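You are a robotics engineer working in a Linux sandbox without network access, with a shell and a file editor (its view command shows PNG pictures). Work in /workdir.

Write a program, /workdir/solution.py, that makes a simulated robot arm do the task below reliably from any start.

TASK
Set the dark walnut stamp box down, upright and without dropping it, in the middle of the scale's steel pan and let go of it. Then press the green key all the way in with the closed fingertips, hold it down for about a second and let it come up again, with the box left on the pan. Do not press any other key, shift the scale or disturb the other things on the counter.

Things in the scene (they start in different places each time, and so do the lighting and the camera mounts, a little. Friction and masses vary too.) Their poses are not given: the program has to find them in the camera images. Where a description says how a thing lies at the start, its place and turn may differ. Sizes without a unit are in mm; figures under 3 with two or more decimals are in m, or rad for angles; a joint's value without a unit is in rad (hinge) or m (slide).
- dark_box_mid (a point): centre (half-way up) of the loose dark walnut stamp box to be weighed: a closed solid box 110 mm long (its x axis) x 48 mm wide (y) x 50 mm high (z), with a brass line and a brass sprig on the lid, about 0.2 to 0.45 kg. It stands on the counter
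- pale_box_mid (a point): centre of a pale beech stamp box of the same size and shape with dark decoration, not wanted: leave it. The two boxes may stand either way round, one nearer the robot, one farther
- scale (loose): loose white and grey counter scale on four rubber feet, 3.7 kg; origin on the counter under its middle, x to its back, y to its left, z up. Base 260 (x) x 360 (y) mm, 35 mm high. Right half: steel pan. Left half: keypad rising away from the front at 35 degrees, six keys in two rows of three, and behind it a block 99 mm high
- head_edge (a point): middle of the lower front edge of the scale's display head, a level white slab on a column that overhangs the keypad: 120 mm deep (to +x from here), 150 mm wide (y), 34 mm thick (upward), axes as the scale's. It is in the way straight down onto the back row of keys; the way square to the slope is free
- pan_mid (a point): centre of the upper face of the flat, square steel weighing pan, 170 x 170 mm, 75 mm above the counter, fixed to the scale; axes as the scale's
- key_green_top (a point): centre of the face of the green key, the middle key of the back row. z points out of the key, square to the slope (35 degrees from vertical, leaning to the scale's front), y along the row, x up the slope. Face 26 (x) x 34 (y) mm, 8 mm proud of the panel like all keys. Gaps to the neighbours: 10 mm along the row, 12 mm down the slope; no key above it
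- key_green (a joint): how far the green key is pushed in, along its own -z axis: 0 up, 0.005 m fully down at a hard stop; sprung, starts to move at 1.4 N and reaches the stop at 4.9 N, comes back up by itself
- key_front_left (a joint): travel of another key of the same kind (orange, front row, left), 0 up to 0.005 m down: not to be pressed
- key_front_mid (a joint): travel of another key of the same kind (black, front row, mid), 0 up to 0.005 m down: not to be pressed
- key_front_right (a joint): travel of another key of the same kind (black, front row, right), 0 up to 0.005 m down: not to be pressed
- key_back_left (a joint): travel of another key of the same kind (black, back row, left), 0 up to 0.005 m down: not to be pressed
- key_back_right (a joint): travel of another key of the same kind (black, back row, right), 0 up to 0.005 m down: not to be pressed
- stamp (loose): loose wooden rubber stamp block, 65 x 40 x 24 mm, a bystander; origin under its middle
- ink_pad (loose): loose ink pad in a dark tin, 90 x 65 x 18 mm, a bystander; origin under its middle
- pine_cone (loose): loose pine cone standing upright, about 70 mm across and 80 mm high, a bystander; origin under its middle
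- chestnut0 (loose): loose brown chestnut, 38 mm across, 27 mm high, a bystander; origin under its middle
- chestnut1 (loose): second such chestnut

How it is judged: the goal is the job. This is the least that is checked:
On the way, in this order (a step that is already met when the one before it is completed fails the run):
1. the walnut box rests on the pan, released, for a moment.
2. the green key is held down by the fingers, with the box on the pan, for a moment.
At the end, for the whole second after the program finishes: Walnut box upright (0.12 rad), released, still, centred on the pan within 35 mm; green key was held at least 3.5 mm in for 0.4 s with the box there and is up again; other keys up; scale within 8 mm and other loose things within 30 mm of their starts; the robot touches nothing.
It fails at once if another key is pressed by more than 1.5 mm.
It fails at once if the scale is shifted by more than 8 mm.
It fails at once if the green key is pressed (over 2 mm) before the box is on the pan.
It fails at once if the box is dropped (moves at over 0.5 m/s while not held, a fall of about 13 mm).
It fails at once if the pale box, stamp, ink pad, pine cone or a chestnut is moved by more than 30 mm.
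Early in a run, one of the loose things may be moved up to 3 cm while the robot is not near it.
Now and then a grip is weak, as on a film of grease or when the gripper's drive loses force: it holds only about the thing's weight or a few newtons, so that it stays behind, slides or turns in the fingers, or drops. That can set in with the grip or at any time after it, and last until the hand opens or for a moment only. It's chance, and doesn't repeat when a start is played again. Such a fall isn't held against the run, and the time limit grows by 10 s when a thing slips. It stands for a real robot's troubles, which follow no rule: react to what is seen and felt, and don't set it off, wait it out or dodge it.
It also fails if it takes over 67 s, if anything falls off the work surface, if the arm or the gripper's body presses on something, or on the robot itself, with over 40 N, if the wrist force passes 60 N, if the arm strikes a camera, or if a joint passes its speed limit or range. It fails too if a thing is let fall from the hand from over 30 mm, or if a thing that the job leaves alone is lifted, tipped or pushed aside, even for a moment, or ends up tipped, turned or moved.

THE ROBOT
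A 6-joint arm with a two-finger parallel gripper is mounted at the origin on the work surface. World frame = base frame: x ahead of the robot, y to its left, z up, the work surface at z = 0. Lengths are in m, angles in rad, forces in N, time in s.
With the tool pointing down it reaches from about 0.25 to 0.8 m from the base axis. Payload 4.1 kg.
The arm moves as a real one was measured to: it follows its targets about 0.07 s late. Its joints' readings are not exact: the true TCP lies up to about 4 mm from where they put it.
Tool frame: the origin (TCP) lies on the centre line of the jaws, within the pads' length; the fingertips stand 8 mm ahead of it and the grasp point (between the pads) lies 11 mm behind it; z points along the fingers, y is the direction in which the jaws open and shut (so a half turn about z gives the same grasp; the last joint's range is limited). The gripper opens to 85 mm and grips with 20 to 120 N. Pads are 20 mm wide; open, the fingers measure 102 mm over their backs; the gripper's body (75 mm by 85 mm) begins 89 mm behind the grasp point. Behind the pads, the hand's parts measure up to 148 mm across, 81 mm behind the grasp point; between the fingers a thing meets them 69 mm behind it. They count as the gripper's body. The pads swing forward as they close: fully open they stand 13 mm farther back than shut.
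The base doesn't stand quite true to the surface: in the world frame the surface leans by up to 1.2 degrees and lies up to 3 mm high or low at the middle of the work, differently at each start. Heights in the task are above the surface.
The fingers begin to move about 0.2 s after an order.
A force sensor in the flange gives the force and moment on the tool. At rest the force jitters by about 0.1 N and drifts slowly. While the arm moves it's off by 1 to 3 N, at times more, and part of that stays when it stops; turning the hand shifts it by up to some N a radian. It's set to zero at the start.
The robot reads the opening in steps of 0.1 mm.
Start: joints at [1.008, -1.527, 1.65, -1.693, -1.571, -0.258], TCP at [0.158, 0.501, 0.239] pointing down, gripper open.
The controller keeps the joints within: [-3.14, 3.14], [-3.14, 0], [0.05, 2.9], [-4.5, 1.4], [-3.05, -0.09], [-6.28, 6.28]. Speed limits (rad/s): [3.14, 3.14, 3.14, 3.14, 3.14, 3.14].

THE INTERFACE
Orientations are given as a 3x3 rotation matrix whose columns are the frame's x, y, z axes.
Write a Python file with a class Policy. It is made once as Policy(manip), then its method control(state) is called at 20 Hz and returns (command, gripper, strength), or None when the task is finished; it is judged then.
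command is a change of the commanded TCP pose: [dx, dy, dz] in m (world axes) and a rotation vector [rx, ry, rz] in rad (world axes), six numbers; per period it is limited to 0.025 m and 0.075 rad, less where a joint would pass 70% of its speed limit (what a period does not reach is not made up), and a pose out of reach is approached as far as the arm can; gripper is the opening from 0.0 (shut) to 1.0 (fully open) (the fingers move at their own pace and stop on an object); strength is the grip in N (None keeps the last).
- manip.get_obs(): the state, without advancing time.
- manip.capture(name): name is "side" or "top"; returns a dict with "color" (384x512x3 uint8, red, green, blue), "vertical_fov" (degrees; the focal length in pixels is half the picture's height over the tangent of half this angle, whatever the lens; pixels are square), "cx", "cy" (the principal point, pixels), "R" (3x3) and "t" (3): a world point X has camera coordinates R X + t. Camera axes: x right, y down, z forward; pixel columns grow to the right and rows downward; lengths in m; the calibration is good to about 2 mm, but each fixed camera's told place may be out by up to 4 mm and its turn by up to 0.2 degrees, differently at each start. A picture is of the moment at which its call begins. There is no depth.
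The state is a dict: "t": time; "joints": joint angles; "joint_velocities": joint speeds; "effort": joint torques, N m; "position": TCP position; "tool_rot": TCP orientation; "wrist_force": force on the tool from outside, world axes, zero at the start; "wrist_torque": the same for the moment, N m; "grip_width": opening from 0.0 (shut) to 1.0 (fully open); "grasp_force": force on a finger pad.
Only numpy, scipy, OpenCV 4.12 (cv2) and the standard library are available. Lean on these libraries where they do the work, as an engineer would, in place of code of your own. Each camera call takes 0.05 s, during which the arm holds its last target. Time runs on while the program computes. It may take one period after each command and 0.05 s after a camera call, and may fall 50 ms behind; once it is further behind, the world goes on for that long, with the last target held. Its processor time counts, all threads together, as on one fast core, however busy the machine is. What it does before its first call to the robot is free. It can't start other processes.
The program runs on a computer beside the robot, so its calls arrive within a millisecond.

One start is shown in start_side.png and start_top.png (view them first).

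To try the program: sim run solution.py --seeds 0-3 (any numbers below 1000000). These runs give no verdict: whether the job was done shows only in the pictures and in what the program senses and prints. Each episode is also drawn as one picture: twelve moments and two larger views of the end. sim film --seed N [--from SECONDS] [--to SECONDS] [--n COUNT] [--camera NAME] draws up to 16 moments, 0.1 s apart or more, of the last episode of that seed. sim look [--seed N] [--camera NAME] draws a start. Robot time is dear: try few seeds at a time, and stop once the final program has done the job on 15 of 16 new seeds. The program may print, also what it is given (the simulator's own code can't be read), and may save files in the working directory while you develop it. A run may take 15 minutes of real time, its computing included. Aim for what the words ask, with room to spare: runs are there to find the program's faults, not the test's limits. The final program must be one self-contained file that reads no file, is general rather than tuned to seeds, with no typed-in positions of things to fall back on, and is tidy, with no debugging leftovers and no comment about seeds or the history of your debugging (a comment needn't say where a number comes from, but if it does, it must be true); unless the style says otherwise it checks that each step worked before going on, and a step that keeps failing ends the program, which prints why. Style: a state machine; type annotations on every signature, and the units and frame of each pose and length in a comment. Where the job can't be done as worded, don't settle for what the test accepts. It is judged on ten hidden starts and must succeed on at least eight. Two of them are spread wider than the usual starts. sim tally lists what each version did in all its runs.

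View /workdir/start_side.png

View /workdir/start_top.png

```bash
cd /workdir; ls -la; sim --help; sim run --help; sim look --help; sim film --help; nproc; python3 -V
```

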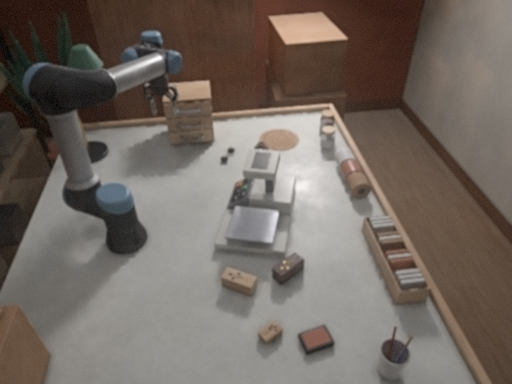

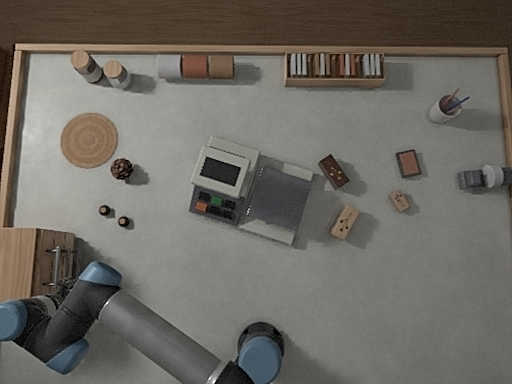

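```text
total 528
drwxr-xr-x  3 agent agent   4096 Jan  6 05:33 .
drwxr-xr-x 23 root  root    4096 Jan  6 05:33 ..
drwxr-xr-x  2 agent agent   4096 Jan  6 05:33 pics
-rw-r--r--  1 agent agent 248773 Jan  1  1970 start_side.png
-rw-r--r--  1 agent agent 274750 Jan  1  1970 start_top.png
usage: sim [-h] {run,look,film,tally} ...

positional arguments:
  {run,look,film,tally}

options:
  -h, --help            show this help message and exit
usage: sim run [-h] [--seeds SEEDS] [--film] program

positional arguments:
  program

options:
  -h, --help     show this help message and exit
  --seeds SEEDS
  --film
usage: sim look [-h] [--seed SEED] [--camera CAMERA]

options:
  -h, --help       show this help message and exit
  --seed SEED
  --camera CAMERA
usage: sim film [-h] [--seed SEED] [--from START] [--to STOP] [--n N]
                [--camera CAMERA]

options:
  -h, --help       show this help message and exit
  --seed SEED
  --from START
  --to STOP
  --n N
  --camera CAMERA
4
Python 3.13.15
```

```bash
cd /workdir; mkdir -p data; cat > grab.py <<'E'
import pickle, os, glob, numpy as np
class Policy:
    def __init__(s, manip): s.m=manip
    def control(s, st):
        d={'st':st,'top':[s.m.capture('top') for _ in range(4)],'side':[s.m.capture('side') for _ in range(4)]}
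        n=len(glob.glob('/workdir/data/g*.pkl'))
        name='/workdir/data/g%d_%d.pkl'%(n,int(d['top'][0]['color'].sum())%10000)
        pickle.dump(d,open(name,'wb'))
        print(name)
        print(st)
        for c in('top','side'):
            k=d[c][0]; print({a:b for a,b in k.items() if a!='color'}, -np.array(k['R']).T@k['t'])
        return None
E
time sim run grab.py --seeds 0-1; ls data pics; sim tally
```

```text
seed 0: ran (1.7 s)
  peaks (forces smoothed over 0.04 s; joint_speed as a share of its limit): {'wrist_N': 0.02, 'joint_speed': 0.0}
  printed:
    /workdir/data/g0_2296.pkl
    {'t': 0.0, 'joints': array([ 1.00788 , -1.527108,  1.64964 , -1.693188, -1.5708  , -0.258156]), 'joint_velocities': array([ 0.0009525 , -0.00050386, -0.00222285, -0.0005191 , -0.00169877,
           -0.00023959]), 'effort': array([-6.71817414e-03, -2.51819032e+01, -2.29200326e+01, -2.51494539e+00,
           -1.15416474e-02,  4.92100752e-03]), 'position': array([0.15754952, 0.5007711 , 0.239142  ]), 'tool_rot': array([[ 3.00064550e-01,  9.53918896e-01, -7.17796302e-05],
           [ 9.53918889e-01, -3.00064557e-01, -1.20634930e-04],
           [-1.36614462e-04, -3.22736791e-05, -9.99999990e-01]]), 'wrist_force': array([0., 0., 0.]), 'wrist_torque': array([-7.08559746e-05, -9.96966200e-04,  6.03075223e-04]), 'grasp_force': 0.0, 'grip_width': 1.0003278688524588}
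    {'vertical_fov': 47.95240954104892, 'cx': 258.071553242285, 'cy': 183.20031980647343, 'R': array([[-0.00587256, -0.99993484, -0.00978884],
           [-0.98196702,  0.00761626, -0.18889883],
           [ 0.18896108,  0.008503  , -0.98194776]]), 't': array([0.01465675, 0.53042426, 1.376576  ])} [ 2.60825911e-01 -1.08908072e-03  1.45206572e+00]
    {'vertical_fov': 49.77683771527216, 'cx': 255.70702882414426, 'cy': 192.86267118326694, 'R': array([[ 0.99393437, -0.10980295,  0.00614643],
           [-0.06442578, -0.62665434, -0.77662968],
           [ 0.08912792,  0.77152294, -0.62992743]]), 't': array([-0.51370579,  0.14434067,  1.52523404])} [ 0.38394816 -1.14270776  1.07604345]
seed 1: ran (1.7 s)
  peaks (forces smoothed over 0.04 s; joint_speed as a share of its limit): {'wrist_N': 0.02, 'joint_speed': 0.0}
  printed:
    /workdir/data/g1_5416.pkl
    {'t': 0.0, 'joints': array([ 1.007904, -1.527084,  1.649604, -1.693212, -1.570788, -0.258084]), 'joint_velocities': array([-0.00041014,  0.00024762, -0.00171031, -0.00025361,  0.00223269,
            0.00182158]), 'effort': array([-4.92796406e-01, -2.44214457e+01, -2.29935178e+01, -2.54514318e+00,
           -1.00387040e-02,  1.14354320e-02]), 'position': array([0.15754597, 0.50079506, 0.23914982]), 'tool_rot': array([[ 3.00110340e-01,  9.53904492e-01, -6.27144752e-05],
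           [ 9.53904489e-01, -3.00110345e-01, -8.37872915e-05],
           [-9.87463365e-05, -3.46781868e-05, -9.99999995e-01]]), 'wrist_force': array([0., 0., 0.]), 'wrist_torque': array([0.01155541, 0.00770316, 0.0043542 ]), 'grasp_force': 0.0, 'grip_width': 1.0003278688524588}
    {'vertical_fov': 47.95240954104892, 'cx': 258.071553242285, 'cy': 183.20031980647343, 'R': array([[-0.01992815, -0.9997981 , -0.00257281],
           [-0.98353606,  0.02006616, -0.17959445],
           [ 0.17960982, -0.00104853, -0.98373737]]), 't': array([0.03567694, 0.529851  , 1.40373143])} [0.2697146  0.02650951 1.47615316]
    {'vertical_fov': 49.77683771527216, 'cx': 255.70702882414426, 'cy': 192.86267118326694, 'R': array([[ 0.99047038, -0.13249257, -0.03760523],
           [-0.11433267, -0.63875716, -0.76086617],
           [ 0.07678851,  0.75791491, -0.64781827]]), 't': array([-0.5037395 ,  0.17330463,  1.52902485])} [ 0.4013419  -1.1149129   1.10344863]
2 run
data:
g0_2296.pkl
g1_5416.pkl

pics:
version 1, grab.py: 2 runs, on seeds 0-1; peak wrist force 0 N, highest fall 0 mm, largest shift of a thing to be left alone 0 mm
The program as it stands hasn't run.

real	0m3.560s
user	0m0.024s
sys	0m0.008s
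```

```bash
cd /workdir; sed -i '/print(st)/,/print({a/d' grab.py; sim run grab.py --seeds 2-15 | grep pkl; ls data
cat > view.py <<'E'
import pickle,glob,cv2,numpy as np,re
fs=sorted(glob.glob('data/g*.pkl'),key=lambda f:int(re.search(r'g(\d+)_',f)[1]))
D=[pickle.load(open(f,'rb')) for f in fs]
if __name__=='__main__':
  for c in('top','side'):
    ims=[d[c][0]['color'][...,::-1] for d in D]
    cv2.imwrite(f'pics/all_{c}.png',np.vstack([np.hstack(ims[i:i+4]) for i in range(0,16,4)]))
E
python3 view.py
```

View /workdir/pics/all_top.png

View /workdir/pics/all_side.png

```text
    /workdir/data/g4_3696.pkl
    /workdir/data/g3_3859.pkl
    /workdir/data/g5_6115.pkl
    /workdir/data/g2_4390.pkl
    /workdir/data/g7_6220.pkl
    /workdir/data/g6_4596.pkl
    /workdir/data/g8_6736.pkl
    /workdir/data/g8_3747.pkl
    /workdir/data/g10_7571.pkl
    /workdir/data/g12_5318.pkl
    /workdir/data/g11_6980.pkl
    /workdir/data/g12_3303.pkl
    /workdir/data/g14_5079.pkl
    /workdir/data/g15_5393.pkl
g0_2296.pkl
g10_7571.pkl
g11_6980.pkl
g12_3303.pkl
g12_5318.pkl
g14_5079.pkl
g15_5393.pkl
g1_5416.pkl
g2_4390.pkl
g3_3859.pkl
g4_3696.pkl
g5_6115.pkl
g6_4596.pkl
g7_6220.pkl
g8_3747.pkl
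g8_6736.pkl
```

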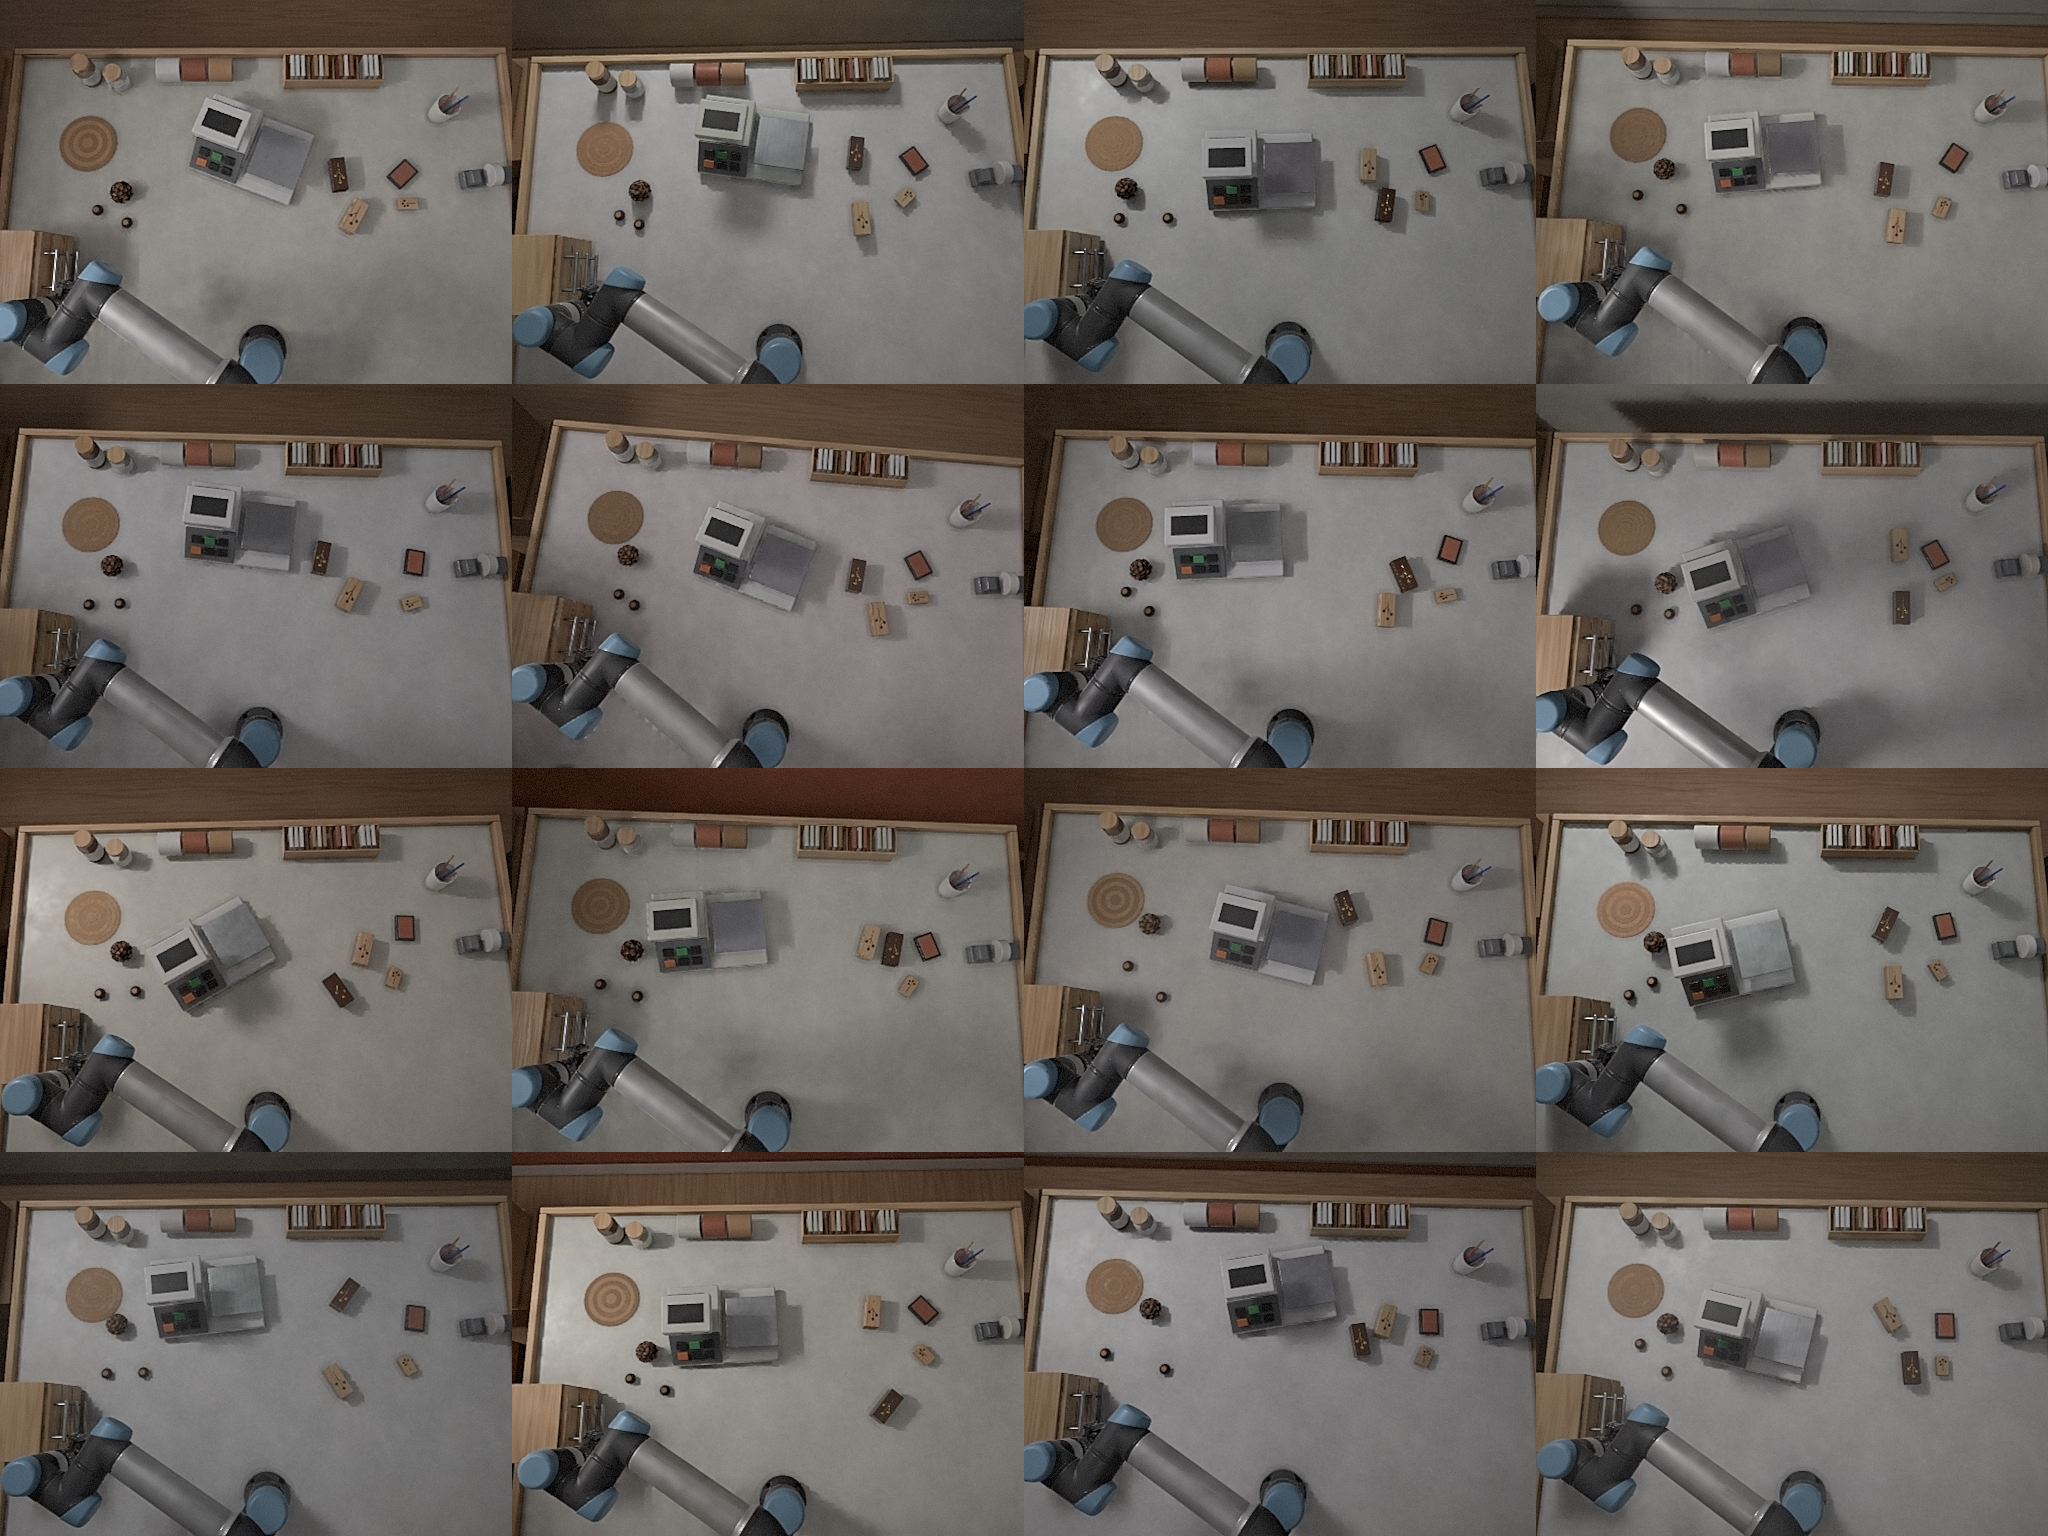

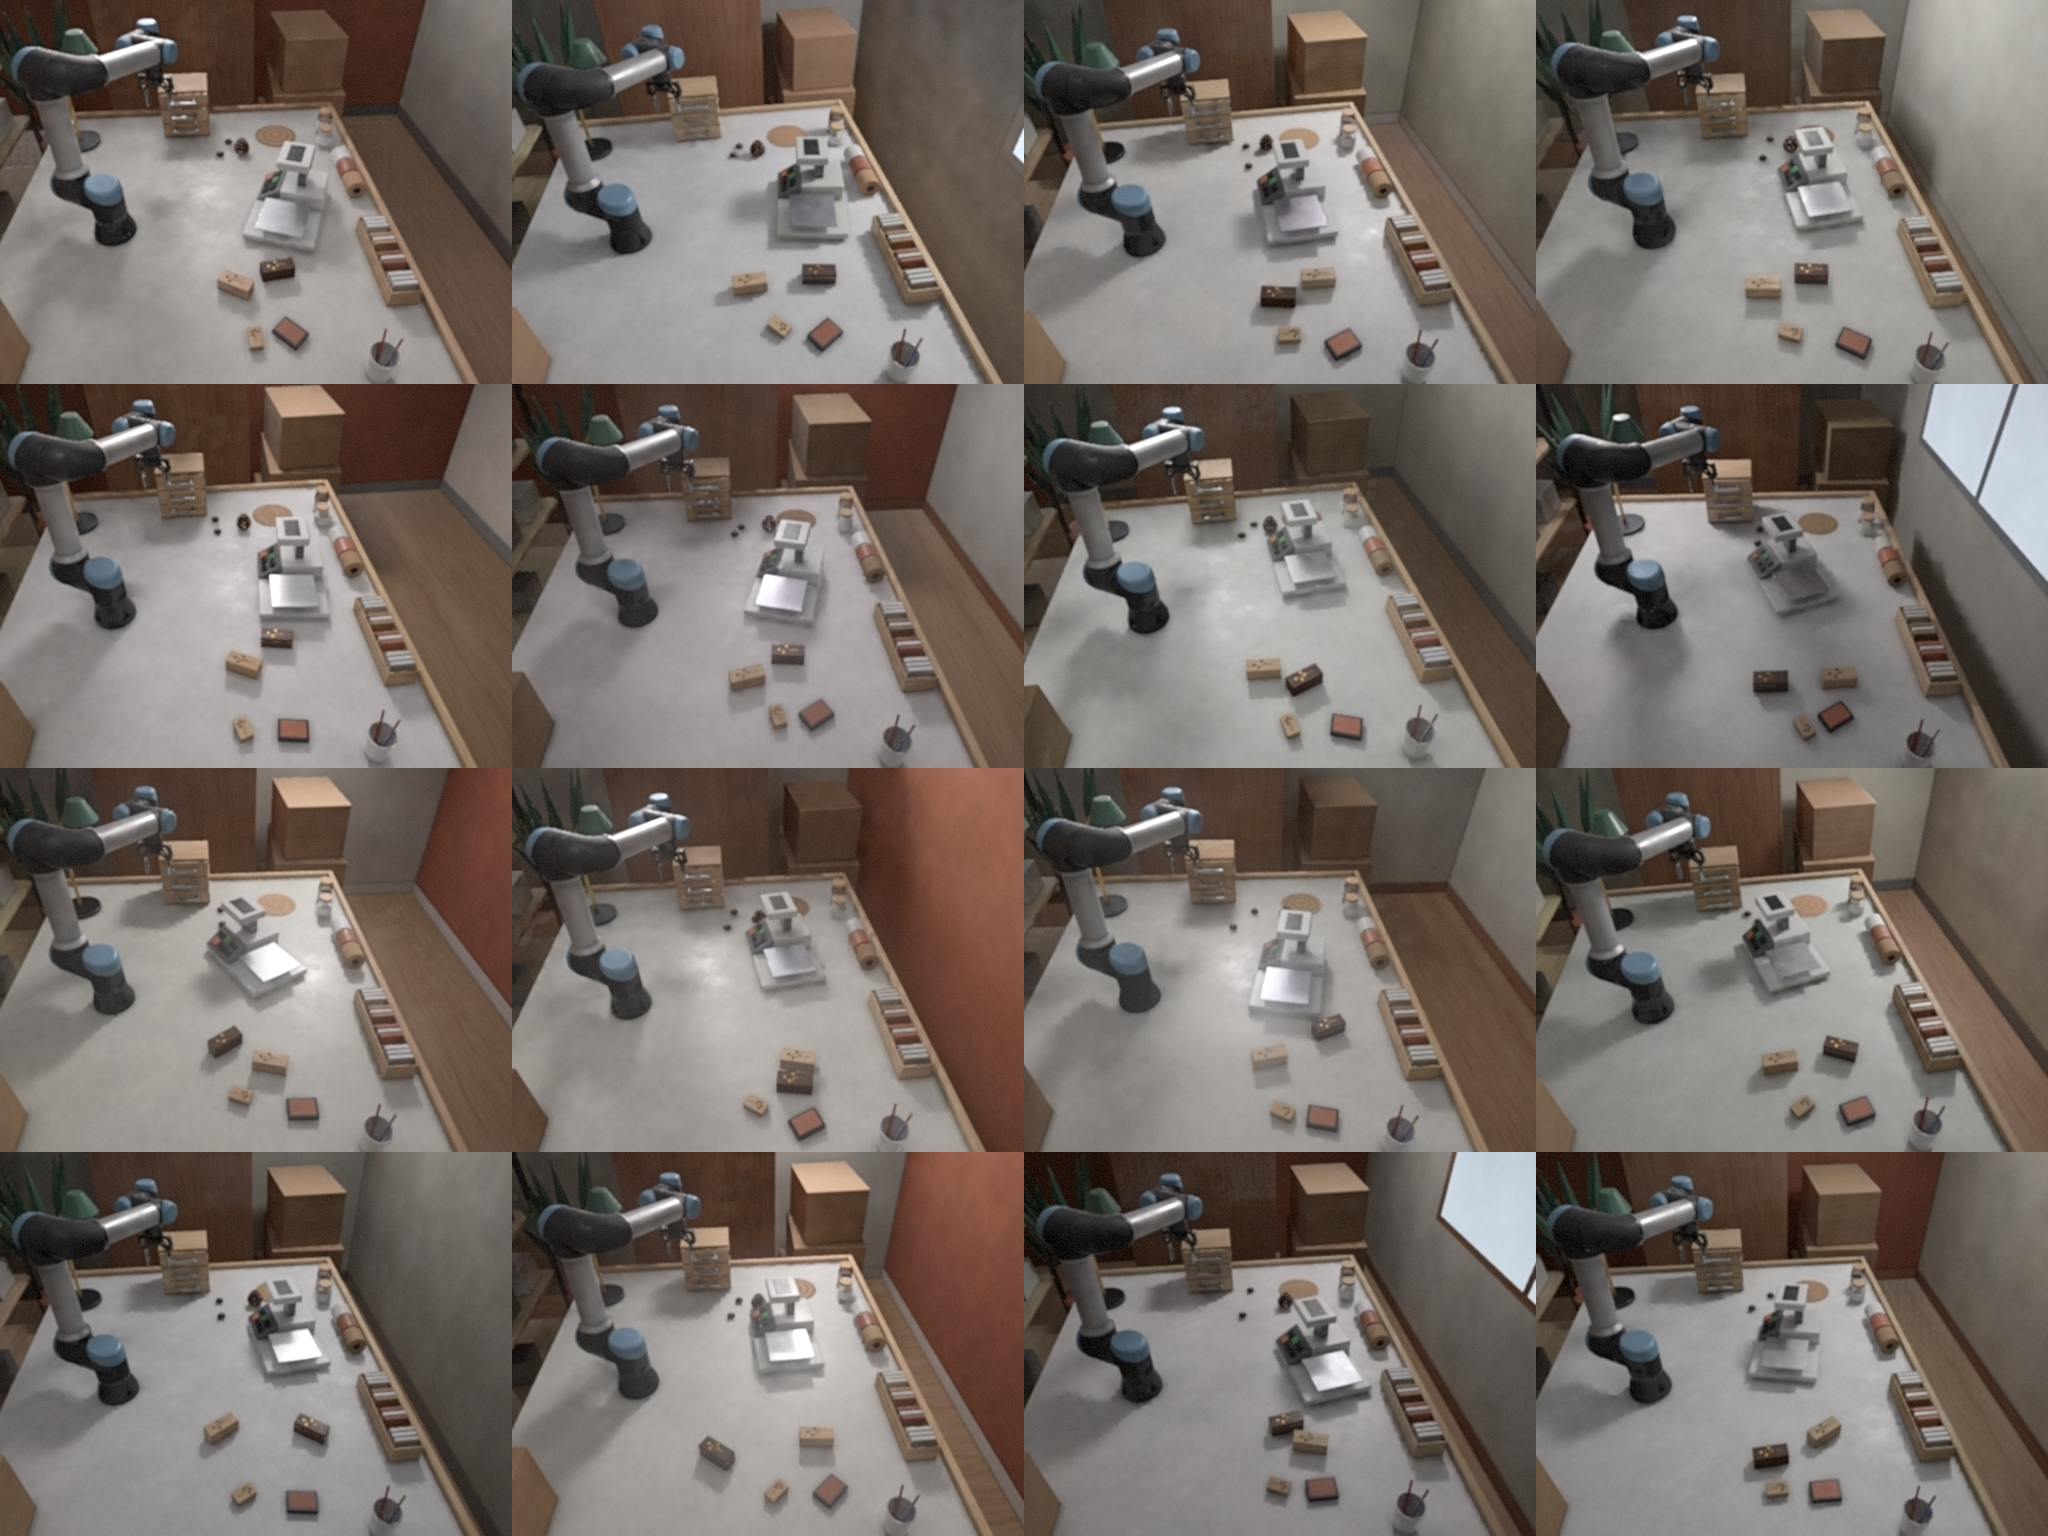

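```bash
cd /workdir; cat > zoom.py <<'E'
from view import *
def avg(d,c): return np.mean([k['color'] for k in d[c]],0)
def green(im):
    g=im[...,1]-np.maximum(im[...,0],im[...,2]); g=cv2.GaussianBlur(g,(0,0),1.5); g[:, :130]=0
    return np.unravel_index(g.argmax(),g.shape)
if __name__=='__main__':
  rows=[]
  for i in (0,2,8,11):
    d=D[i]; r=[]
    for c in ('top','side'):
        im=avg(d,c); y,x=green(im)
        y0,x0=(y-85,x-45) if c=='top' else (y-55,x-50)
        r.append(cv2.resize(np.clip(im[y0:y0+140,x0:x0+160]*1.3,0,255).astype('uint8')[...,::-1],None,fx=6,fy=6,interpolation=cv2.INTER_CUBIC))
    rows.append(np.hstack(r))
  cv2.imwrite('pics/z0.png',np.vstack(rows[:2]));cv2.imwrite('pics/z1.png',np.vstack(rows[2:]))
  for c in('top','side'):
    print(np.std([k['color'].astype(float) for k in D[0][c]],0,ddof=1).mean())
E
python3 zoom.py
```

View /workdir/pics/z0.png

View /workdir/pics/z1.png

```text
2.2202626991887424
1.5284362970660355
```

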